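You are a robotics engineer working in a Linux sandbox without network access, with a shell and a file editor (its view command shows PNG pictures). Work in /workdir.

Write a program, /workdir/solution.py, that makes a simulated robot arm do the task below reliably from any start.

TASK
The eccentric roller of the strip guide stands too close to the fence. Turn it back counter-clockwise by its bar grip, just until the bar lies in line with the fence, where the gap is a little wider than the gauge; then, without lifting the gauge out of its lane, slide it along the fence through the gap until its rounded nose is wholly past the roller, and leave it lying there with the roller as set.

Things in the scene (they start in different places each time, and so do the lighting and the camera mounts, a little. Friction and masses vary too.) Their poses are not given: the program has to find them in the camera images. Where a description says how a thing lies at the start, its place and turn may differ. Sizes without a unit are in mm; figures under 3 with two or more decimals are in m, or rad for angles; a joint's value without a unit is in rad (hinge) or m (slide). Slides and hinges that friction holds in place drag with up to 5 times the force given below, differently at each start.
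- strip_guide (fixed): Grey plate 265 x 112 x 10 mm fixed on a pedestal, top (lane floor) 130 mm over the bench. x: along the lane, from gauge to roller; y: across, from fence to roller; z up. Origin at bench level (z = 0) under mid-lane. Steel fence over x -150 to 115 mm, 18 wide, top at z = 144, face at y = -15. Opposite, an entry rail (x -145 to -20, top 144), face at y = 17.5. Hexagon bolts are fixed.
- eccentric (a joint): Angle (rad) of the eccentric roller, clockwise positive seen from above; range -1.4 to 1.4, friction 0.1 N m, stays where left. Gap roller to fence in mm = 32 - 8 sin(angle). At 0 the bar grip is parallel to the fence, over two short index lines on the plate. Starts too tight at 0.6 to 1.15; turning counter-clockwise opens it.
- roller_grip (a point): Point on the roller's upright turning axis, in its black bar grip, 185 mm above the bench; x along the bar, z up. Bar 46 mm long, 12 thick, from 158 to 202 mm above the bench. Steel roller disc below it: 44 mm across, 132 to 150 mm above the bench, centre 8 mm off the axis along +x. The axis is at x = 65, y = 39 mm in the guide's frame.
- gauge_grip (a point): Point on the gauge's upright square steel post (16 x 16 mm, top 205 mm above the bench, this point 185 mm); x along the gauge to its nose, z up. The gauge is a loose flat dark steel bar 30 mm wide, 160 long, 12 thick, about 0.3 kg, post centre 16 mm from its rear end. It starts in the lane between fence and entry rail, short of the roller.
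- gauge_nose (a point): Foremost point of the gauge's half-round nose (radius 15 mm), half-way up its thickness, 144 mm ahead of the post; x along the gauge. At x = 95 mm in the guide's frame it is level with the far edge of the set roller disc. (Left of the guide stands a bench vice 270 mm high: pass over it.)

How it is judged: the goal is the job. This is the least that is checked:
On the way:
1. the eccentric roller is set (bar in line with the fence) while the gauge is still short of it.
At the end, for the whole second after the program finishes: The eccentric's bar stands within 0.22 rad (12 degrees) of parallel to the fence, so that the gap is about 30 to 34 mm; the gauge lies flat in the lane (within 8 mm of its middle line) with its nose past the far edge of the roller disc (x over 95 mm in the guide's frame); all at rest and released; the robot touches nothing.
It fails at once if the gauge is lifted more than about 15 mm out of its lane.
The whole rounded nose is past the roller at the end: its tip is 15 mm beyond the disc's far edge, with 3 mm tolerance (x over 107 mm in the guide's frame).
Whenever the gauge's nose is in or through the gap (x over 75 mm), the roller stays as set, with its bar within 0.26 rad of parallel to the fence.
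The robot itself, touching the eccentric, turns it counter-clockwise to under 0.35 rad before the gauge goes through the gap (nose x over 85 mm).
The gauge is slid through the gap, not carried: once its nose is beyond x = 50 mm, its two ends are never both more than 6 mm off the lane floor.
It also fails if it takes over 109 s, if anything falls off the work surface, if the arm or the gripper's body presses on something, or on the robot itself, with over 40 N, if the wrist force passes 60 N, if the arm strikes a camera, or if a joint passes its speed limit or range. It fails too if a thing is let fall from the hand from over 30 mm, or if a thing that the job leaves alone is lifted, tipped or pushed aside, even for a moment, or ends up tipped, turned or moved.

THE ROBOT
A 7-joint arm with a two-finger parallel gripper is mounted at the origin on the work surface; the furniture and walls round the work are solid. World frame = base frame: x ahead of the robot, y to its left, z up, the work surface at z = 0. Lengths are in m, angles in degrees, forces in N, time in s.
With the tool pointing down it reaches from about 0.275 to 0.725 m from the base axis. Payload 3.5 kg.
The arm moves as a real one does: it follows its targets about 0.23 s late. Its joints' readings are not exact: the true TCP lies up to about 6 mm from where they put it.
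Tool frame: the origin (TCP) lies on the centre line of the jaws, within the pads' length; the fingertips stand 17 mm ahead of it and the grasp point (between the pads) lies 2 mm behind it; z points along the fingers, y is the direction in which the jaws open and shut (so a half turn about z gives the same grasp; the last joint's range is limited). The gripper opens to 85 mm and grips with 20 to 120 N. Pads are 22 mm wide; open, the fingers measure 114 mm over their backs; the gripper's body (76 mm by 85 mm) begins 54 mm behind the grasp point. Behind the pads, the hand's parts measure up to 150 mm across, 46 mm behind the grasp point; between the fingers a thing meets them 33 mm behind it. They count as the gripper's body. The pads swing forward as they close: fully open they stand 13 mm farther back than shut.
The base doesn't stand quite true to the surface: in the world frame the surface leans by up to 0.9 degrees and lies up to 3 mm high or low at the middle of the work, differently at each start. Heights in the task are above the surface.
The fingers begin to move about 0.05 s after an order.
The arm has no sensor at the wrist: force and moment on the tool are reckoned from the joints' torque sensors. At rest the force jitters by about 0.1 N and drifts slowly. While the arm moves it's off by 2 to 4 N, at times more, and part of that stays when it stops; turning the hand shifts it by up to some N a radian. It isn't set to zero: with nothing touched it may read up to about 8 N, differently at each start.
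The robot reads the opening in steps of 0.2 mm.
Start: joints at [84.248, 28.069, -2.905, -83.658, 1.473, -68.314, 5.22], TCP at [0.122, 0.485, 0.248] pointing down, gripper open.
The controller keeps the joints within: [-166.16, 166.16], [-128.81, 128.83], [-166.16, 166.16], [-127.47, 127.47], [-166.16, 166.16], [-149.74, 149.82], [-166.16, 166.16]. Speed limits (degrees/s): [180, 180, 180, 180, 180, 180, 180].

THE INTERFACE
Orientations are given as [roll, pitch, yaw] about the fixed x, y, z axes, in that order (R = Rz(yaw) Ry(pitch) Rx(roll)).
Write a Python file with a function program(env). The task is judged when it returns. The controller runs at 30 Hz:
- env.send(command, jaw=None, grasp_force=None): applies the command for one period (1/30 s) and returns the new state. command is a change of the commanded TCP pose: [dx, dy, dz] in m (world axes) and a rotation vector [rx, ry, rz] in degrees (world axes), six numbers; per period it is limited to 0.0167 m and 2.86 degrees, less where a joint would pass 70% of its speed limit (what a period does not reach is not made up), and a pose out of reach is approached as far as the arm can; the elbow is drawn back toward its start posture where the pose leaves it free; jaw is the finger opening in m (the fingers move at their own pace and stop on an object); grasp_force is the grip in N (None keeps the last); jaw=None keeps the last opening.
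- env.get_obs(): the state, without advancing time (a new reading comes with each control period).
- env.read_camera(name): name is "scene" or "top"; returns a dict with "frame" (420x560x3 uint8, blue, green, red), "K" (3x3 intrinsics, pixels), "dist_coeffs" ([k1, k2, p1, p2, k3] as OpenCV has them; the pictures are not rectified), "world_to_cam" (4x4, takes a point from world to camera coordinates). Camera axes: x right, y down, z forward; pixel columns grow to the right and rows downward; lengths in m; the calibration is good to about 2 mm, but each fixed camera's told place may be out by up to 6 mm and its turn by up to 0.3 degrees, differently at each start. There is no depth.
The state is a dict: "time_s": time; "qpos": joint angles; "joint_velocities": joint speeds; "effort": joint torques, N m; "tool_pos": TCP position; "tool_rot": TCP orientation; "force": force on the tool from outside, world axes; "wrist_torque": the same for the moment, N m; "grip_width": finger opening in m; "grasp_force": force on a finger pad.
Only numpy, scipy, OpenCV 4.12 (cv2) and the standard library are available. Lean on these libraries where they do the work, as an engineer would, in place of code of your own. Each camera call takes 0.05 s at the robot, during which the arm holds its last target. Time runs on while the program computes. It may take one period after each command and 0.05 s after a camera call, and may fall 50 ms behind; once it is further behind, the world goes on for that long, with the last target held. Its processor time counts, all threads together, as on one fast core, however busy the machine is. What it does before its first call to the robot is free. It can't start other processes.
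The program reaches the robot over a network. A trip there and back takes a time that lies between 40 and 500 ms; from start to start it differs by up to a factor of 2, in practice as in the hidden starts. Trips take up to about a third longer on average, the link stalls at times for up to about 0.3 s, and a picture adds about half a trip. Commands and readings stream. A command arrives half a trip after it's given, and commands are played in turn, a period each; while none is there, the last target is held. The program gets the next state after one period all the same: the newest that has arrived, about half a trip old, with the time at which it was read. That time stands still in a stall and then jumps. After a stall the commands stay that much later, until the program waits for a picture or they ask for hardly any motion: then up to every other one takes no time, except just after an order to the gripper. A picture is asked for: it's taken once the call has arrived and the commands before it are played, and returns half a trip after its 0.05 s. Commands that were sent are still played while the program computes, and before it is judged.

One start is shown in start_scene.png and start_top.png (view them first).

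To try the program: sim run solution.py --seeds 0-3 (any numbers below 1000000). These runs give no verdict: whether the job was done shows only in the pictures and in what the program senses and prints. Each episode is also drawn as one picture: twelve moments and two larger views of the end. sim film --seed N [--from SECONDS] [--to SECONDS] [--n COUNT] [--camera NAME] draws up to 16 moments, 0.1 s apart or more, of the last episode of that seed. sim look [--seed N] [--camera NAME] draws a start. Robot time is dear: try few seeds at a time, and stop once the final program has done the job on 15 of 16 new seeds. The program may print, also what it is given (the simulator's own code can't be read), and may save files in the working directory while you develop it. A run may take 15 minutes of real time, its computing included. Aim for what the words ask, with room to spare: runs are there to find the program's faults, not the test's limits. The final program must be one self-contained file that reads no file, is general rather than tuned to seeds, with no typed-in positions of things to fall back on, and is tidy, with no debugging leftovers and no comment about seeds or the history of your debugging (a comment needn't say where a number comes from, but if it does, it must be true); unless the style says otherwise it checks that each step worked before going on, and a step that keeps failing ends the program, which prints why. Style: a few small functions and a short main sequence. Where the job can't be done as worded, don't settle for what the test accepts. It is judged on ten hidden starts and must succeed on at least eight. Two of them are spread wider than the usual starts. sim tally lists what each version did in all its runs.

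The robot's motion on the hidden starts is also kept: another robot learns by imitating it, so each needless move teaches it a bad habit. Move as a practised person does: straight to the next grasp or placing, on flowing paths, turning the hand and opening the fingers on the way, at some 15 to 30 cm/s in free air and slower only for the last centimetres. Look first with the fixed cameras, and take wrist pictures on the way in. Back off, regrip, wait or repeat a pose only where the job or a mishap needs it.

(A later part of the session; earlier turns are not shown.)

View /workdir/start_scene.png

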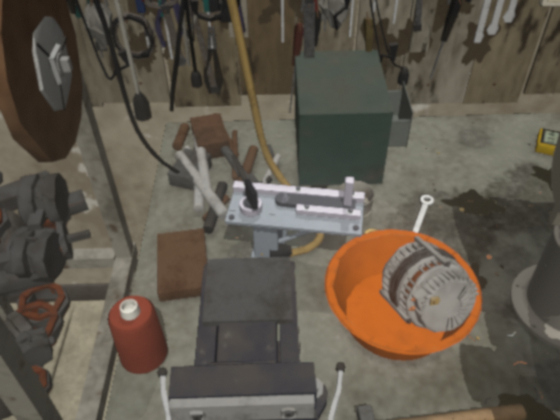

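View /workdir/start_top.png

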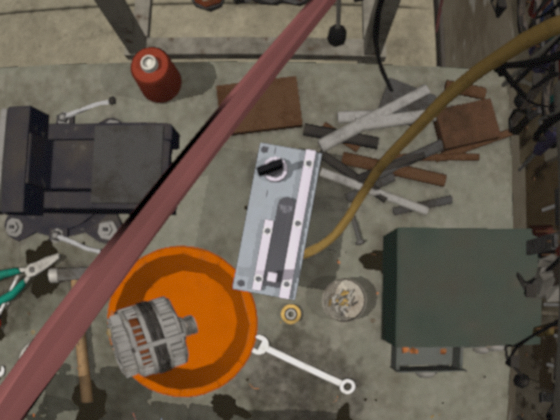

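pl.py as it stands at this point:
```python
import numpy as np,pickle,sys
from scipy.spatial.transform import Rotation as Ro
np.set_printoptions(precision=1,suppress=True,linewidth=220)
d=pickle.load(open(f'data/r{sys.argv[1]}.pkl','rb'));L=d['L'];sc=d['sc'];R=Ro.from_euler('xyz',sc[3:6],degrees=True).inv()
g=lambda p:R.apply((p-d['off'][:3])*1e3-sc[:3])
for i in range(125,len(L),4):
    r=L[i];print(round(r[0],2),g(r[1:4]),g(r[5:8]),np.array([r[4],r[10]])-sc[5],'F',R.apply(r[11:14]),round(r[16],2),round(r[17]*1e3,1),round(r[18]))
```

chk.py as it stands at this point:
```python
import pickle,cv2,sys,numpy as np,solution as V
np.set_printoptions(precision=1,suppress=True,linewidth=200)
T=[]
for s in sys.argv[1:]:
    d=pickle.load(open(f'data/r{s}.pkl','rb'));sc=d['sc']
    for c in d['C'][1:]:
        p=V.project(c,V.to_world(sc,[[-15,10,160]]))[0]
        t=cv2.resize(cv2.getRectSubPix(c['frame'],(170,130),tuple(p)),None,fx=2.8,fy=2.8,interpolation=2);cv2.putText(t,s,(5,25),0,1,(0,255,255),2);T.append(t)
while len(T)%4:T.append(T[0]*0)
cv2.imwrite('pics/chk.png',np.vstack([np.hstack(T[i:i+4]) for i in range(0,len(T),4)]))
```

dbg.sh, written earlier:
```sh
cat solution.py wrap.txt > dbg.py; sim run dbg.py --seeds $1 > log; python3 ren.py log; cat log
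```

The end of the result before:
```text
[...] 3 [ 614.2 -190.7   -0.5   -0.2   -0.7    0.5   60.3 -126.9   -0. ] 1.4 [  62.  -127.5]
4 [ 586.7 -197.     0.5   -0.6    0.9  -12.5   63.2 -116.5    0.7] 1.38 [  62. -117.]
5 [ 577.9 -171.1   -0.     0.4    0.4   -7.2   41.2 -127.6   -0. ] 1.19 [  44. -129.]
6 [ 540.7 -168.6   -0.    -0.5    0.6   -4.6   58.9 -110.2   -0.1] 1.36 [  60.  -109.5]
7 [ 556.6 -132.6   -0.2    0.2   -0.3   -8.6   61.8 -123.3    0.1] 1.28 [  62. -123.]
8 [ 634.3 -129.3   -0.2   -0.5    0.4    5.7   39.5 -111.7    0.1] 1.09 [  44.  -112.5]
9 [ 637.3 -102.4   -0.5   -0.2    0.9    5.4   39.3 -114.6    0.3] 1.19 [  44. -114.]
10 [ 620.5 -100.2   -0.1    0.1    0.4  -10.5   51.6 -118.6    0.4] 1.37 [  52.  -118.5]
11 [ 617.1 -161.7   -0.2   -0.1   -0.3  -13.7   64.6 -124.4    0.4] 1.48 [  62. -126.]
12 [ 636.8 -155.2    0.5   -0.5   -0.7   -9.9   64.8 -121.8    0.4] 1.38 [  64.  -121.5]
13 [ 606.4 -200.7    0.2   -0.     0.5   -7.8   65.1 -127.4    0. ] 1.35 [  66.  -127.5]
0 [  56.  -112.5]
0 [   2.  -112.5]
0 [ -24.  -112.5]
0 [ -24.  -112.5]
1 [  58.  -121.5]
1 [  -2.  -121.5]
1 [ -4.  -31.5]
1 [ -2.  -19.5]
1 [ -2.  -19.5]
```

```bash
cd /workdir; sh dbg.sh 0-3; python3 pl.py 1; python3 pl.py 0 | tail -32;python3 pl.py 3 | tail -32; python3 chk.py 0 1 2 3
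```

View /workdir/pics/chk.png

```text
seed 0: stopped at 8.31 s: the program stopped with an error, or used up its computing time (8.31 s, 0.74 s of it while the program computed)
  peaks (forces smoothed over 0.04 s; joint_speed as a share of its limit): {'wrist_N': 5.65, 'joint_speed': 0.29}
  printed:
    Traceback (most recent call last):
      File "/workdir/dbg.py", line 384, in program
        _p(W())
        ~~^^^^^
      File "/workdir/dbg.py", line 358, in program
        set_roller(env, hand, scene)
        ~~~~~~~~~~^^^^^^^^^^^^^^^^^^
      File "/workdir/dbg.py", line 315, in set_roller
        turn_bar(hand, scene)
        ~~~~~~~~^^^^^^^^^^^^^
      File "/workdir/dbg.py", line 383, in turn_bar
        _t(h,s);D['off']=h.offset.copy();print('offset',h.offset*1e3)
        ~~^^^^^
      File "/workdir/dbg.py", line 305, in turn_bar
        hand.step(np.r_[0.75 * hand.target[:2] + 0.25 * (centre + radius * heading(yaw)[:2]), yaw])
        ~~~~~~~~~^^^^^^^^^^^^^^^^^^^^^^^^^^^^^^^^^^^^^^^^^^^^^^^^^^^^^^^^^^^^^^^^^^^^^^^^^^^^^^^^^^
      File "/workdir/dbg.py", line 240, in step
        change, self.target = target - self.target, target
                              ~~~~~~~^~~~~~~~~~~~~
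    ValueError: operands could not be broadcast together with shapes (3,) (4,) 
    [ 555.9 -240.7    0.2    0.1    0.7  -14.4   53.5 -112.4   -0.3   -0.1   -2.4    2.9   -0.3]
seed 1: stopped at 7.72 s: the program stopped with an error, or used up its computing time (7.72 s, 0.7 s of it while the program computed)
  peaks (forces smoothed over 0.04 s; joint_speed as a share of its limit): {'wrist_N': 23.47, 'joint_speed': 0.41}
  printed:
    Traceback (most recent call last):
      File "/workdir/dbg.py", line 384, in program
        _p(W())
        ~~^^^^^
      File "/workdir/dbg.py", line 358, in program
        set_roller(env, hand, scene)
        ~~~~~~~~~~^^^^^^^^^^^^^^^^^^
      File "/workdir/dbg.py", line 315, in set_roller
        turn_bar(hand, scene)
        ~~~~~~~~^^^^^^^^^^^^^
      File "/workdir/dbg.py", line 383, in turn_bar
        _t(h,s);D['off']=h.offset.copy();print('offset',h.offset*1e3)
        ~~^^^^^
      File "/workdir/dbg.py", line 305, in turn_bar
        hand.step(np.r_[0.75 * hand.target[:2] + 0.25 * (centre + radius * heading(yaw)[:2]), yaw])
        ~~~~~~~~~^^^^^^^^^^^^^^^^^^^^^^^^^^^^^^^^^^^^^^^^^^^^^^^^^^^^^^^^^^^^^^^^^^^^^^^^^^^^^^^^^^
      File "/workdir/dbg.py", line 240, in step
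        change, self.target = target - self.target, target
                              ~~~~~~~^~~~~~~~~~~~~
    ValueError: operands could not be broadcast together with shapes (3,) (4,) 
    [ 652.6 -131.4   -0.3    0.5    0.6   10.1   55.9 -122.4    0.9    0.5    2.1   -2.3    0.5]
seed 2: stopped at 7.70 s: the program stopped with an error, or used up its computing time (7.7 s, 0.76 s of it while the program computed)
  peaks (forces smoothed over 0.04 s; joint_speed as a share of its limit): {'wrist_N': 21.73, 'joint_speed': 0.26}
  printed:
    Traceback (most recent call last):
      File "/workdir/dbg.py", line 384, in program
        _p(W())
        ~~^^^^^
      File "/workdir/dbg.py", line 358, in program
        set_roller(env, hand, scene)
        ~~~~~~~~~~^^^^^^^^^^^^^^^^^^
      File "/workdir/dbg.py", line 315, in set_roller
        turn_bar(hand, scene)
        ~~~~~~~~^^^^^^^^^^^^^
      File "/workdir/dbg.py", line 383, in turn_bar
        _t(h,s);D['off']=h.offset.copy();print('offset',h.offset*1e3)
        ~~^^^^^
      File "/workdir/dbg.py", line 305, in turn_bar
        hand.step(np.r_[0.75 * hand.target[:2] + 0.25 * (centre + radius * heading(yaw)[:2]), yaw])
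        ~~~~~~~~~^^^^^^^^^^^^^^^^^^^^^^^^^^^^^^^^^^^^^^^^^^^^^^^^^^^^^^^^^^^^^^^^^^^^^^^^^^^^^^^^^^
      File "/workdir/dbg.py", line 240, in step
        change, self.target = target - self.target, target
                              ~~~~~~~^~~~~~~~~~~~~
    ValueError: operands could not be broadcast together with shapes (3,) (4,) 
    [ 576.3 -121.9   -1.     0.7    0.   -12.3   46.1 -116.3    0.3    1.9   -1.7    1.8    3. ]
seed 3: stopped at 7.91 s: the program stopped with an error, or used up its computing time (7.91 s, 0.77 s of it while the program computed)
  peaks (forces smoothed over 0.04 s; joint_speed as a share of its limit): {'wrist_N': 7.43, 'joint_speed': 0.26}
  printed:
    Traceback (most recent call last):
      File "/workdir/dbg.py", line 384, in program
        _p(W())
        ~~^^^^^
      File "/workdir/dbg.py", line 358, in program
        set_roller(env, hand, scene)
        ~~~~~~~~~~^^^^^^^^^^^^^^^^^^
      File "/workdir/dbg.py", line 315, in set_roller
        turn_bar(hand, scene)
        ~~~~~~~~^^^^^^^^^^^^^
      File "/workdir/dbg.py", line 383, in turn_bar
        _t(h,s);D['off']=h.offset.copy();print('offset',h.offset*1e3)
        ~~^^^^^
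      File "/workdir/dbg.py", line 305, in turn_bar
        hand.step(np.r_[0.75 * hand.target[:2] + 0.25 * (centre + radius * heading(yaw)[:2]), yaw])
        ~~~~~~~~~^^^^^^^^^^^^^^^^^^^^^^^^^^^^^^^^^^^^^^^^^^^^^^^^^^^^^^^^^^^^^^^^^^^^^^^^^^^^^^^^^^
      File "/workdir/dbg.py", line 240, in step
        change, self.target = target - self.target, target
                              ~~~~~~~^~~~~~~~~~~~~
    ValueError: operands could not be broadcast together with shapes (3,) (4,) 
    [ 614.2 -190.7   -0.5   -0.2   -0.7    0.5   60.3 -126.9   -0.     0.8    0.8   -0.9    1.2]
seed 0 drawn, picture: /workdir/pics/film_21_0.png
seed 1 drawn, picture: /workdir/pics/film_21_1.png
seed 2 drawn, picture: /workdir/pics/film_21_2.png
seed 3 drawn, picture: /workdir/pics/film_21_3.png
4 run
5.82 [ 64.1  50.5 188.2] [ 56.3  63.4 248.9] [-57.1 -54.5] F [-8.5  1.2 -2. ] -0.61 50.0 0
5.95 [ 64.2  50.5 185.1] [ 60.6  54.3 232.9] [-57.1 -56.1] F [-9.   2.1  0.1] -0.65 50.0 0
6.09 [ 64.2  50.5 184.9] [ 61.8  51.9 212.9] [-57.1 -56.6] F [-7.1  2.  -1.1] -0.53 50.0 0
6.23 [ 64.2  50.5 184.9] [ 62.4  50.5 199.7] [-57.1 -56.9] F [-8.8  2.4 -1. ] -0.64 50.0 0
6.36 [ 64.2  50.5 184.9] [ 62.5  50.3 191. ] [-57.1 -57. ] F [-9.4  2.3 -1.5] -0.68 50.0 0
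6.49 [ 64.   50.6 184.9] [ 63.1  50.1 187.4] [-57.1 -57. ] F [-8.4  1.6 -1.4] -0.62 47.6 0
6.61 [ 64.   50.6 184.9] [ 64.1  50.5 187.3] [-57.1 -57. ] F [-8.   2.  -1.3] -0.59 41.0 0
6.73 [ 64.   50.6 184.9] [ 64.5  51.  187. ] [-57.1 -56.9] F [-8.2  2.1 -1.1] -0.61 34.9 0
6.9 [ 64.   50.6 184.9] [ 64.6  50.9 186.8] [-57.1 -56.9] F [-7.9  2.2 -1. ] -0.59 28.4 0
7.01 [ 64.   50.6 184.9] [ 63.6  50.2 186.9] [-57.1 -57. ] F [-11.1   0.9   1. ] -0.45 24.9 2
7.16 [ 64.   50.6 184.9] [ 62.   49.1 187.1] [-57.1 -57. ] F [-19.1  -0.6   3.3] -0.48 20.6 6
7.3 [ 63.   49.8 184.9] [ 60.7  48.2 187.2] [-57.1 -57.1] F [-25.1  -2.    4.2] -0.49 17.4 7
7.42 [ 61.9  49.  184.9] [ 59.8  47.6 187.2] [-57.1 -57.1] F [-27.6  -1.8   6. ] -0.45 15.3 9
7.57 [ 60.9  48.4 184.9] [ 59.3  47.3 187.2] [-57.1 -57.1] F [-30.2  -1.4   6.4] -0.38 13.1 18
7.69 [ 60.6  48.2 184.9] [ 59.3  47.4 187.2] [-56.6 -57.1] F [-29.6  -1.1   6.5] -0.37 12.8 19
7.82 [ 60.5  48.2 184.9] [ 59.3  47.4 187.2] [-54.3 -57. ] F [-27.3  -0.5   6.7] -0.38 12.8 18
7.95 [ 60.5  48.2 184.9] [ 59.5  47.5 187.4] [-50.3 -57. ] F [-23.3  -0.7   5.7] -0.41 11.1 78
8.1 [ 60.5  48.2 184.9] [ 59.4  47.5 187.4] [-44.9 -56.9] F [-18.8   0.6   5.4] -0.46 11.1 78
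8.22 [ 60.5  48.2 184.9] [ 59.3  47.6 187.4] [-38.4 -56.6] F [-16.9   1.3   4.4] -0.55 11.1 76
8.36 [ 60.4  48.2 184.9] [ 59.2  47.5 187.4] [-31.3 -55.1] F [-18.    1.1   5.1] -1.14 11.0 77
8.48 [ 60.2  48.2 184.9] [ 58.8  47.3 187.4] [-24.  -52.4] F [-19.3   1.9   4.7] -1.1 11.0 77
8.61 [ 59.8  47.9 184.9] [ 58.2  46.7 187.4] [-17. -48.] F [-21.6   1.5   5.1] -1.06 11.0 77
8.77 [ 59.1  47.3 184.9] [ 57.3  45.8 187.4] [-10.7 -41.1] F [-23.5  -0.1   4.6] -0.95 11.0 77
8.9 [ 58.4  46.4 184.9] [ 56.6  44.9 187.4] [ -5.7 -34.5] F [-27.1  -3.4   5.4] -1.1 11.0 77
9.03 [ 57.7  45.4 184.9] [ 56.   43.8 187.4] [ -2.1 -27.5] F [-27.   -6.2   2.9] -1.01 11.0 77
9.14 [ 57.1  44.4 184.9] [ 55.6  42.8 187.4] [ -0.2 -21.9] F [-26.8  -9.4   3.5] -1.06 11.0 77
9.29 [ 56.7  43.3 184.9] [ 55.1  41.5 187.4] [ -0.  -14.6] F [-24.5  -9.    1. ] -0.82 11.0 77
9.43 [ 56.3  42.2 184.9] [ 54.9  40.5 187.4] [-0.  -8.8] F [-21.3 -12.7  -0.9] -0.92 11.0 77
9.54 [ 56.1  41.4 184.9] [ 54.8  39.8 187.4] [-0.  -5.4] F [-18.5 -12.2  -1.1] -0.82 11.0 77
9.69 [ 56.1  41.4 184.9] [ 54.7  39.2 187.4] [-0.  -2.3] F [-14.9 -11.6  -0.9] -0.77 11.0 77
9.83 [ 56.1  41.4 184.9] [ 54.7  39.  187.4] [-0. -1.] F [-15.7  -9.9  -0.5] -0.81 11.0 78
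9.96 [ 56.1  41.4 184.9] [ 54.8  38.9 187.4] [-0.  -0.4] F [-12.9 -11.  -12.3] -0.51 11.6 39
10.09 [ 56.1  41.4 184.9] [ 57.1  42.9 187.2] [-0.   0.2] F [-6.  -2.8 -0.9] -0.46 30.5 0
10.21 [ 51.3  41.4 184.8] [ 56.5  40.7 187.5] [-0.   0.1] F [-5.1 -4.1 -1.5] -0.41 48.0 0
10.32 [ 37.6  40.8 184.7] [ 57.1  41.  188.4] [0.  0.1] F [-5.5 -3.7 -1.4] -0.42 50.0 0
10.48 [ 16.3  38.1 184.6] [ 56.8  41.7 187.2] [-0.   0.2] F [-5.  -3.6 -0.9] -0.4 50.0 0
10.59 [ -9.6  31.  184.7] [ 56.7  41.9 186.8] [-0.   0.2] F [-4.7 -3.5 -0.7] -0.39 50.0 0
10.76 [-36.6  19.2 185. ] [ 53.4  42.1 184.6] [-0.   0.1] F [-3.9 -4.6 -1.6] -0.44 50.0 0
10.89 [-63.6   8.3 185.3] [ 44.   43.7 184.6] [0.  0.4] F [-2.7 -2.9 -1.4] -0.35 50.0 0
11.01 [-88.6   2.5 185.3] [ 29.6  41.8 185.5] [0.  0.5] F [-3.5 -3.  -1.8] -0.34 50.0 0
11.15 [-108.2    0.5  185.2] [  5.9  36.4 186.3] [-0.   0.6] F [-4.3 -3.8 -2.1] -0.45 50.0 0
11.28 [-119.9    0.1  185. ] [-19.9  26.6 187.1] [0.  0.5] F [-5.2 -4.4 -2. ] -0.47 50.0 0
12.08 [-98.1   5.2 185.3] [-120.1    1.2  187. ] [0.  0.2] F [-4.9 -4.6 -1.2] -0.48 50.0 0
12.22 [-114.4    2.6  185.1] [-121.2    0.9  186.7] [0.  0.2] F [-4.7 -4.2 -1.5] -0.43 50.0 0
12.35 [-118.9    1.8  185. ] [-121.7    0.7  186.8] [0.  0.2] F [-4.9 -4.3 -1.1] -0.45 50.0 0
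12.46 [-120.2    1.6  185. ] [-121.8    0.6  186.8] [0.  0.2] F [-5.4 -4.2 -1. ] -0.45 50.0 0
12.59 [-120.4    1.4  185. ] [-117.1    0.9  187.6] [0. 0.] F [-5.3 -2.8 -0.6] -0.4 42.5 0
12.69 [-118.8    1.2  185. ] [-118.3    1.2  187.2] [0.  0.2] F [-5.4 -2.8  0.1] -0.36 37.5 0
12.88 [-121.6    1.3  185. ] [-125.7    0.2  186.5] [0.  0.1] F [-5.5 -2.8 -1.6] -0.32 29.5 0
13.02 [-124.3    1.1  185. ] [-126.9    0.3  186.9] [0.  0.2] F [-5.1 -3.5 -1.4] -0.39 25.1 0
13.15 [-125.7    1.1  185. ] [-127.5    0.3  187. ] [0.  0.2] F [-5.3 -3.5 -1.4] -0.4 21.1 0
13.29 [-126.1    1.1  185. ] [-127.3    0.3  187.4] [0.  0.2] F [-4.8 -3.1 -1.2] -0.36 17.8 0
13.38 [-126.4    1.1  184.9] [-127.9    0.1  187.5] [0.  0.2] F [-4.6 -2.8  0.8] -0.33 15.9 8
13.54 [-126.5    1.   184.9] [-129.    -0.   187.5] [-0.   0.2] F [-1.1 -0.1  9.2] -0.36 15.8 21
13.64 [-124.     0.9  184.9] [-130.3   -0.   187.5] [-0.   0.2] F [-1.6 -0.4  8.8] -0.39 15.8 21
13.82 [-118.3    0.8  184.9] [-131.4   -0.   187.5] [-0.   0.2] F [-1.2  0.2 11.3] -0.33 15.6 32
13.94 [-109.8    0.6  184.8] [-131.9   -0.   187.5] [-0.1  0.2] F [-1.6  0.1  5.9] -0.31 15.6 31
14.09 [-99.1   0.4 184.7] [-132.4   -0.   187.5] [-0.1  0.2] F [-2.2 -0.5  4.7] -0.3 15.6 31
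14.19 [-86.9   0.2 184.6] [-132.4   -0.   187.5] [-0.2  0.2] F [-6.4  0.3  5.7] -0.3 15.6 31
14.35 [-74.1  -0.1 184.4] [-129.1   -0.2  187.5] [-0.3  0. ] F [-10.5   2.2   7.9] -0.46 15.6 31
14.48 [-61.4  -0.3 184.3] [-122.2   -0.2  187.5] [-0.3 -0.1] F [-12.2   2.5   8.2] -0.51 15.6 31
14.62 [-49.9  -0.6 184.2] [-111.9   -0.3  187.5] [-0.4 -0.1] F [-11.3   4.2  11.2] -0.41 15.6 32
14.74 [-40.2  -0.8 184.1] [-102.    -0.3  187.6] [-0.4 -0.1] F [-11.7   4.   14.1] -0.49 15.6 32
14.89 [-33.1  -0.9 184. ] [-88.   -0.3 187.6] [-0.5 -0.2] F [-13.5   6.4  16.1] -0.4 15.6 32
14.96 [-28.9  -1.  184. ] [-81.6  -0.3 187.6] [-0.5 -0.2] F [-14.    6.1  18.1] -0.46 15.6 33
15.14 [-28.  -1. 184.] [-64.9  -0.4 187.6] [-0.5 -0.2] F [-14.7   5.6  21.7] -0.57 15.6 33
15.26 [-28.  -1. 184.] [-55.5  -0.4 187.6] [-0.5 -0.2] F [-14.    7.7  20.9] -0.42 15.6 33
15.41 [-28.  -1. 184.] [-45.8  -0.4 187.6] [-0.5 -0.3] F [-14.7   8.4  24.1] -0.4 15.6 33
15.52 [-28.  -1. 184.] [-40.6  -0.4 187.6] [-0.5 -0.3] F [-15.    8.1  24.9] -0.45 15.6 34
15.69 [-28.  -1. 184.] [-37.2  -0.4 187.6] [-0.5 -0.3] F [-15.9   8.2  24.6] -0.45 15.6 34
15.78 [-28.  -1. 184.] [-36.7  -0.4 187.6] [-0.5 -0.3] F [-16.3   8.6  23.9] -0.44 15.6 34
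15.96 [-28.   -1.  184.3] [-37.1  -2.1 184.6] [-0.5 -0.4] F [-7.5 -3.2 -2. ] -0.39 35.0 0
16.09 [-28.1  -1.  192.3] [-36.2  -1.8 184.8] [-0.5 -0.3] F [-8.1 -3.9 -1.6] -0.49 50.0 0
16.22 [-28.3  -0.9 208.7] [-35.6  -1.7 185.3] [-0.5 -0.3] F [-8.  -3.5 -1.4] -0.49 50.0 0
16.29 [-28.5  -0.7 229.2] [-35.7  -2.  185.3] [-0.5 -0.3] F [-8.1 -3.5 -1.6] -0.46 50.0 0
16.49 [-28.8  -0.6 248.3] [-35.7  -1.9 186. ] [-0.5 -0.3] F [-7.9 -3.7 -2. ] -0.45 50.0 0
16.62 [-28.9  -0.6 260.9] [-36.3  -1.4 191.5] [-0.5 -0.3] F [-7.  -2.2 -2.6] -0.35 50.0 0
17.37 [-29.   -0.5 264. ] [-36.6  -1.8 264. ] [-0.5 -0.3] F [-5.3 -2.6 -2.8] -0.33 50.0 0
17.52 [-30.2  -0.3 260. ] [-36.7  -1.7 264.9] [-0.4 -0.3] F [-5.5 -2.9 -2.6] -0.38 50.0 0
17.65 [-33.    0.1 248.5] [-36.6  -1.8 265.4] [-0.2 -0.3] F [-5.7 -2.7 -2.6] -0.35 50.0 0
17.72 [-34.5   0.3 231.7] [-36.6  -1.8 265.5] [-0.  -0.3] F [-5.7 -2.4 -2.8] -0.33 50.0 0
17.9 [-34.8   0.3 213.4] [-36.6  -1.8 265.7] [-0.  -0.3] F [-5.9 -2.2 -2.4] -0.31 50.0 0
18.03 [-34.6   0.2 197.5] [-36.7  -1.9 262.9] [-0.  -0.2] F [-6.  -1.8 -1.3] -0.3 50.0 0
18.18 [-34.5   0.1 187.4] [-39.6  -2.7 253.5] [-0.  -0.2] F [-5.5 -4.2  0. ] -0.43 50.0 0
18.3 [-34.5   0.1 185. ] [-41.   -2.  242.6] [ 0. -0.] F [-5.2 -4.2 -0.2] -0.47 50.0 0
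18.42 [-34.5   0.1 185. ] [-41.6  -1.8 228.8] [0.  0.1] F [-6.7 -2.8 -0.6] -0.38 50.0 0
18.58 [-34.5   0.1 185. ] [-42.2  -1.6 208.8] [0.  0.1] F [-5.6 -3.4 -2.1] -0.42 50.0 0
18.71 [-34.5   0.1 185. ] [-42.3  -1.3 195.8] [0.  0.1] F [-5.2 -4.  -1.3] -0.43 50.0 0
18.85 [-36.5  -0.  185. ] [-42.2  -1.2 189.5] [0.  0.2] F [-5.2 -4.3 -1.4] -0.47 43.2 0
18.95 [-39.8  -0.3 184.9] [-41.9  -1.3 188.4] [0.  0.2] F [-5.5 -4.9 -1.1] -0.53 38.0 0
19.12 [-40.4  -0.4 184.9] [-41.9  -1.2 187.5] [0.  0.2] F [-5.7 -5.  -0.9] -0.54 30.7 0
19.24 [-40.7  -0.4 184.9] [-42.   -1.2 187.1] [0.  0.2] F [-5.7 -5.1 -0.6] -0.55 26.4 0
19.32 [-40.8  -0.4 184.9] [-42.2  -1.1 186.7] [0.  0.2] F [-5.2 -5.1 -0.5] -0.54 23.7 0
19.52 [-42.6  -0.3 184.9] [-46.6  -1.  185.1] [0.  0.2] F [-5.1 -5.2 -1.6] -0.51 18.6 0
19.63 [-45.   -0.3 184.9] [-47.1  -0.9 186.2] [0.  0.2] F [-4.7 -3.6 -3. ] -0.5 16.3 1
19.78 [-45.4  -0.2 184.9] [-47.7  -0.7 186.2] [-0.   0.2] F [-5.2 -2.6 -3.9] -0.55 15.4 20
19.91 [-42.4  -0.3 184.7] [-48.1  -0.7 186.2] [-0.1  0.2] F [-5.  -2.  -4.4] -0.52 15.4 20
20.05 [-36.8  -0.6 184.4] [-49.4  -0.8 186.3] [-0.2  0.2] F [-5.1 -1.3 -4.9] -0.53 15.4 20
20.15 [-31.1  -0.9 184.2] [-51.2  -0.8 186.4] [-0.4  0.2] F [-4.8  0.1 -5.2] -0.44 15.1 31
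20.3 [-28.1  -1.  184. ] [-52.4  -0.9 186.6] [-0.5  0.2] F [-5.   0.9 -5.7] -0.44 15.1 31
20.43 [-28.  -1. 184.] [-52.2  -1.  186.8] [-0.5  0.1] F [-7.2  2.1 -6. ] -0.43 15.1 32
20.58 [-28.  -1. 184.] [-48.2  -1.1 187.1] [-0.5 -0.1] F [-8.4  2.4 -3.8] -0.46 15.1 32
20.71 [-28.  -1. 184.] [-42.9  -1.1 186.5] [-0.5 -0.2] F [-9.7  3.  -1.4] -0.46 15.1 32
20.82 [-28.  -1. 184.] [-39.4  -1.1 186.4] [-0.5 -0.3] F [-10.    3.7  -0.4] -0.46 15.1 32
20.97 [-28.  -1. 184.] [-37.7  -1.1 186.3] [-0.5 -0.3] F [-10.    4.3  -0.6] -0.41 15.1 32
21.09 [-28.  -1. 184.] [-37.1  -3.3 186.9] [-0.5 -0.4] F [-5.8 -4.5 -1.4] -0.55 23.4 0
21.25 [-28.  -1. 187.] [-35.9  -3.2 187. ] [-0.5 -0.4] F [-5.7 -4.1 -2. ] -0.52 47.1 0
21.37 [-28.2  -0.9 199.6] [-36.2  -3.2 186.1] [-0.5 -0.4] F [-6.2 -4.3 -1.5] -0.48 50.0 0
21.5 [-28.4  -0.8 218.8] [-35.9  -2.9 185.9] [-0.5 -0.4] F [-6.3 -3.9 -1. ] -0.45 50.0 0
21.61 [-28.7  -0.7 239.3] [-35.8  -2.8 185.9] [-0.5 -0.4] F [-5.8 -4.  -1. ] -0.44 50.0 0
21.78 [-28.9  -0.6 255.7] [-36.3  -2.  187.2] [-0.5 -0.3] F [-4.7 -4.  -2.1] -0.43 50.0 0
21.91 [-29.   -0.6 263.7] [-36.   -0.9 197. ] [-0.5 -0.2] F [-6.8 -3.2 -2.9] -0.42 50.0 0
22.72 [-29.7  -0.5 263.3] [-36.7  -1.7 264.8] [-0.5 -0.3] F [-5.8 -2.4 -1.8] -0.31 50.0 0
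22.87 [-35.4  -0.2 257.3] [-36.6  -1.7 265.4] [-0.3 -0.3] F [-5.5 -2.5 -1.6] -0.34 50.0 0
22.99 [-43.3   0.2 245.1] [-36.6  -1.8 265.6] [-0.1 -0.3] F [-5.7 -2.4 -1.5] -0.32 50.0 0
23.14 [-47.4   0.3 227.3] [-36.6  -1.8 265.7] [-0.  -0.3] F [-5.7 -2.1 -1.3] -0.32 50.0 0
23.24 [-48.2   0.3 208.9] [-36.6  -1.9 266. ] [-0.  -0.3] F [-5.4 -2.3 -1.2] -0.31 50.0 0
23.38 [-48.1   0.2 194.2] [-39.7  -1.6 261.7] [-0.  -0.2] F [-4.7 -2.9 -0.4] -0.37 50.0 0
23.54 [-48.    0.1 186.1] [-48.2  -2.7 250.4] [-0.  -0.1] F [-5.1 -1.9 -0.5] -0.25 50.0 0
23.65 [-48.    0.1 185. ] [-52.3  -2.6 238.5] [ 0. -0.] F [-5.2 -3.1 -0.5] -0.36 50.0 0
23.79 [-48.    0.1 185. ] [-54.5  -2.6 222.3] [0. 0.] F [-5.4 -3.6 -0.6] -0.41 50.0 0
23.93 [-48.    0.1 185. ] [-55.5  -2.4 205.2] [0.  0.1] F [-5.1 -3.  -1.5] -0.35 50.0 0
24.06 [-48.    0.1 185. ] [-55.8  -1.7 194.1] [0.  0.1] F [-6.4 -3.7 -2.9] -0.46 49.5 0
24.2 [-51.3  -0.3 185. ] [-55.5  -1.4 189.2] [0.  0.1] F [-6.6 -3.1 -0.9] -0.4 41.3 0
24.31 [-53.5  -0.5 184.9] [-55.3  -1.3 188.2] [0.  0.2] F [-6.9 -3.  -0.5] -0.4 36.2 0
24.48 [-54.   -0.5 184.9] [-55.4  -1.2 187.4] [0.  0.2] F [-6.9 -2.8 -0.8] -0.38 29.4 0
24.6 [-54.2  -0.5 184.9] [-55.5  -1.1 187. ] [0.  0.2] F [-6.3 -2.8 -0.8] -0.37 25.1 0
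24.73 [-55.   -0.3 184.9] [-58.  -1. 185.] [0.  0.2] F [-6.3 -2.8 -1.1] -0.38 21.1 0
24.88 [-57.5  -0.3 184.9] [-60.3  -1.2 185.6] [0.  0.2] F [-5.7 -3.4 -0.9] -0.4 17.8 0
25.01 [-58.9  -0.4 184.9] [-60.9  -1.4 186.6] [0.  0.2] F [-5.  -3.1 -1.6] -0.37 15.1 0
25.14 [-59.7  -0.5 184.9] [-61.5  -1.4 186.5] [0.  0.2] F [-4.8 -3.  -1.5] -0.35 12.8 0
25.27 [-60.4  -0.6 184.9] [-62.3  -1.4 186.5] [0.  0.2] F [-4.7 -2.6 -1.3] -0.31 10.8 0
25.36 [-61.3  -0.7 184.8] [-63.7  -1.5 186.5] [0.  0.2] F [-4.5 -2.4 -1.8] -0.3 9.6 0
25.48 [-62.9  -0.8 184.8] [-65.4  -1.7 186.7] [0.  0.2] F [-4.8 -2.6 -1.6] -0.32 8.3 0
25.67 [-64.5  -0.9 184.8] [-66.8  -1.7 186.7] [0.  0.2] F [-4.3 -2.8 -1.8] -0.33 6.6 0
25.79 [-65.6  -1.  184.8] [-67.6  -1.8 186.6] [0.  0.2] F [-4.1 -2.7 -1.6] -0.31 5.6 0
25.93 [-66.6  -1.  184.8] [-68.6  -1.9 186.6] [0.  0.2] F [-4.1 -2.3 -1.7] -0.29 4.6 0
26.06 [-67.6  -1.1 184.8] [-69.8  -2.  186.6] [0.  0.2] F [-3.7 -3.5 -2. ] -0.37 4.0 0
26.18 [-69.   -1.2 184.7] [-71.1  -2.1 186.6] [0.  0.2] F [-4.7 -2.9 -2.3] -0.33 3.5 0
26.34 [-70.3  -1.3 184.7] [-72.7  -2.2 186.6] [0.  0.2] F [-4.  -3.  -2.5] -0.32 2.8 0
26.48 [-71.4  -1.3 184.7] [-73.8  -2.2 186.6] [0.  0.2] F [-4.5 -3.4 -2.4] -0.38 2.5 0
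26.58 [-72.6  -1.4 184.7] [-74.6  -2.3 186.5] [0.  0.2] F [-4.4 -3.6 -2.5] -0.39 2.2 0
26.72 [-73.6  -1.5 184.7] [-75.9  -2.4 186.5] [0.  0.2] F [-4.5 -3.5 -2. ] -0.37 1.8 0
26.8 [-74.9  -1.6 184.7] [-76.7  -2.4 186.5] [0.  0.2] F [-4.6 -4.1 -1.7] -0.42 1.7 0
26.99 [-75.8  -1.6 184.7] [-78.5  -2.5 186.5] [0.  0.2] F [-4.8 -3.6 -2.5] -0.4 1.3 0
27.12 [-77.4  -1.7 184.6] [-79.5  -2.6 186.5] [0.  0.2] F [-4.5 -4.  -2.1] -0.44 1.2 0
27.23 [-78.4  -1.8 184.6] [-80.3  -2.6 186.5] [0.  0.2] F [-4.6 -4.3 -2.5] -0.44 1.0 0
27.4 [-79.3  -1.8 184.6] [-81.4  -2.7 186.4] [0.  0.2] F [-4.7 -3.6 -2.9] -0.39 0.8 0
27.53 [-80.4  -1.9 184.6] [-82.4  -2.8 186.5] [0.  0.2] F [-5.2 -3.8 -2.8] -0.44 0.7 0
27.64 [-80.9  -1.9 184.6] [-83.4  -2.8 186.4] [0.  0.2] F [-4.9 -3.6 -2.5] -0.4 0.7 0
27.79 [-80.9  -1.9 184.6] [-84.9  -2.9 186.5] [0.  0.2] F [-4.8 -3.3 -1.5] -0.37 0.5 0
27.92 [-80.9  -1.9 184.6] [-85.8  -3.  186.5] [0.  0.2] F [-4.7 -3.1 -2.2] -0.35 0.5 0
28.08 [-80.9  -1.9 184.6] [-87.   -3.1 186.4] [0.  0.2] F [-4.3 -3.4 -1.9] -0.35 0.3 0
28.18 [-80.9  -1.9 184.6] [-87.8  -3.1 186.4] [0.  0.2] F [-4.1 -3.3 -2.1] -0.35 12.4 0
28.33 [-80.9  -1.9 184.9] [-88.3  -3.2 186.4] [0.  0.2] F [-3.8 -3.5 -2.2] -0.36 36.2 0
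28.47 [-81.   -1.9 192.9] [-88.5  -3.3 186.4] [0.  0.2] F [-3.8 -3.7 -2. ] -0.39 50.0 0
28.59 [-81.2  -1.8 209.3] [-88.5  -3.4 186.4] [0.  0.1] F [-3.9 -3.7 -2.1] -0.38 50.0 0
28.73 [-81.5  -1.7 229.8] [-88.6  -3.4 186.4] [0.  0.1] F [-3.9 -3.6 -2.4] -0.37 50.0 0
28.87 [-81.7  -1.6 249. ] [-88.7  -3.5 186.4] [0.  0.1] F [-3.9 -3.7 -2.5] -0.38 50.0 0
29.0 [-81.9  -1.5 261.6] [-90.3  -3.  189.3] [0.  0.1] F [-4.  -2.8 -3.1] -0.31 50.0 0
23.64 [ 65.4  39.1 185. ] [ 65.7  39.8 188.9] [-12.  -12.2] F [ 9.8 -5.8 -4.8] -0.53 18.6 0
23.76 [ 65.4  39.1 185. ] [ 65.5  38.9 189. ] [-12.  -12.1] F [ 9.3 -6.5 -3. ] -0.38 16.4 6
23.9 [ 65.4  39.1 185. ] [ 65.6  39.  189. ] [-12. -12.] F [ 6.9 -8.5 -1.9] -0.15 15.9 20
24.03 [ 65.4  39.1 185. ] [ 65.6  39.  189. ] [-12.  -12.1] F [ 4.4 -9.1 -1.3] -0.13 15.9 20
24.06 [ 65.4  39.1 185. ] [ 65.6  39.  189. ] [-12.  -12.1] F [ 4.2 -9.1 -1.2] -0.14 15.9 20
24.28 [ 65.4  39.1 185. ] [ 65.6  39.  189. ] [-12.  -12.1] F [ 4.1 -9.  -1. ] -0.14 15.9 20
24.44 [ 65.4  39.1 185. ] [ 65.6  39.  189. ] [-12.  -12.1] F [ 4.1 -9.1 -0.9] -0.13 15.9 21
24.57 [ 65.4  39.1 185. ] [ 65.6  39.  189. ] [-12.  -12.1] F [ 4.  -9.  -0.9] -0.12 15.9 21
24.69 [ 65.4  39.1 185. ] [ 65.6  39.  189. ] [-12.  -12.1] F [ 4.  -9.  -0.9] -0.12 15.9 21
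24.78 [ 65.4  39.1 185. ] [ 65.6  39.  189. ] [-12.  -12.1] F [ 3.9 -9.  -0.9] -0.1 15.9 21
24.93 [ 65.4  39.1 185. ] [ 65.6  39.  189. ] [-12.  -12.1] F [ 3.9 -9.  -0.9] -0.11 15.9 21
25.09 [ 65.4  39.1 185. ] [ 65.6  39.  189. ] [-12.  -12.1] F [ 3.9 -9.  -1. ] -0.11 15.9 21
25.22 [ 65.4  39.1 185. ] [ 65.6  39.  189. ] [-12.  -12.1] F [ 3.9 -9.  -0.9] -0.11 15.9 21
25.34 [ 65.4  39.1 185. ] [ 65.6  39.  189. ] [-12.  -12.1] F [ 3.9 -9.  -0.9] -0.12 15.9 21
25.49 [ 65.4  39.1 185. ] [ 65.6  39.  189. ] [-12.  -12.1] F [ 3.9 -9.  -0.9] -0.11 15.9 21
25.63 [ 65.4  39.1 185. ] [ 65.6  39.  189. ] [-12.  -12.1] F [ 3.9 -9.1 -0.8] -0.12 15.9 21
25.74 [ 65.4  39.1 185. ] [ 65.6  39.  189. ] [-12.  -12.1] F [ 4.  -9.  -0.8] -0.12 15.9 21
25.88 [ 65.4  39.1 185. ] [ 65.6  39.  189. ] [-12.  -12.1] F [ 3.9 -9.1 -0.9] -0.11 15.9 21
25.99 [ 65.4  39.1 185. ] [ 65.6  39.  189. ] [-12.  -12.1] F [ 3.9 -9.1 -0.9] -0.12 15.9 21
26.18 [ 65.4  39.1 185. ] [ 65.6  39.  189. ] [-12.  -12.1] F [ 3.9 -9.1 -0.8] -0.1 15.9 21
26.3 [ 65.4  39.1 185. ] [ 65.6  39.  189. ] [-12.  -12.1] F [ 3.9 -9.1 -0.9] -0.12 15.9 21
26.4 [ 65.4  39.1 185. ] [ 65.6  39.  189. ] [-12.  -12.1] F [ 3.9 -9.1 -0.8] -0.13 15.9 21
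26.49 [ 65.4  39.1 185. ] [ 65.6  39.  189. ] [-12.  -12.1] F [ 3.9 -9.1 -0.8] -0.12 15.9 21
26.67 [ 65.4  39.1 185. ] [ 65.6  39.  189. ] [-12.  -12.1] F [ 3.9 -9.2 -0.8] -0.11 15.9 21
26.82 [ 65.4  39.1 185. ] [ 65.6  39.  189. ] [-12.  -12.1] F [ 3.9 -9.2 -0.8] -0.11 15.9 21
26.92 [ 65.4  39.1 185. ] [ 66.   40.2 188.5] [-12.  -12.2] F [ 8.4 -6.2 -6.4] -0.52 25.4 0
26.92 [ 65.4  39.1 190.4] [ 66.   40.2 188.5] [-12.  -12.2] F [ 8.4 -6.2 -6.4] -0.52 25.4 0
27.2 [ 65.2  39.2 205. ] [ 66.6  40.7 188.8] [-12.  -12.2] F [ 9.5 -5.2 -6.5] -0.52 50.0 0
27.29 [ 64.9  39.2 225. ] [ 66.6  40.3 188.9] [-12.  -12.2] F [10.1 -5.  -6.9] -0.53 50.0 0
27.5 [ 64.7  39.2 245. ] [ 66.6  40.  189.1] [-12.  -12.2] F [10.  -4.8 -6.9] -0.52 50.0 0
27.61 [ 64.5  39.3 259.6] [ 66.6  39.9 189.1] [-12.  -12.2] F [ 9.9 -4.8 -6.9] -0.52 50.0 0
27.75 [ 64.4  39.3 265. ] [ 65.8  39.6 190.4] [-12.  -12.2] F [10.  -5.1 -7.5] -0.52 50.0 0
Traceback (most recent call last):
  File "/workdir/pl.py", line 4, in <module>
    d=pickle.load(open(f'data/r{sys.argv[1]}.pkl','rb'));L=d['L'];sc=d['sc'];R=Ro.from_euler('xyz',sc[3:6],degrees=True).inv()
                  ~~~~^^^^^^^^^^^^^^^^^^^^^^^^^^^^^^^^^
FileNotFoundError: [Errno 2] No such file or directory: 'data/r3.pkl'
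Traceback (most recent call last):
  File "/workdir/chk.py", line 5, in <module>
    d=pickle.load(open(f'data/r{s}.pkl','rb'));sc=d['sc']
                  ~~~~^^^^^^^^^^^^^^^^^^^^^^^
FileNotFoundError: [Errno 2] No such file or directory: 'data/r2.pkl'
```

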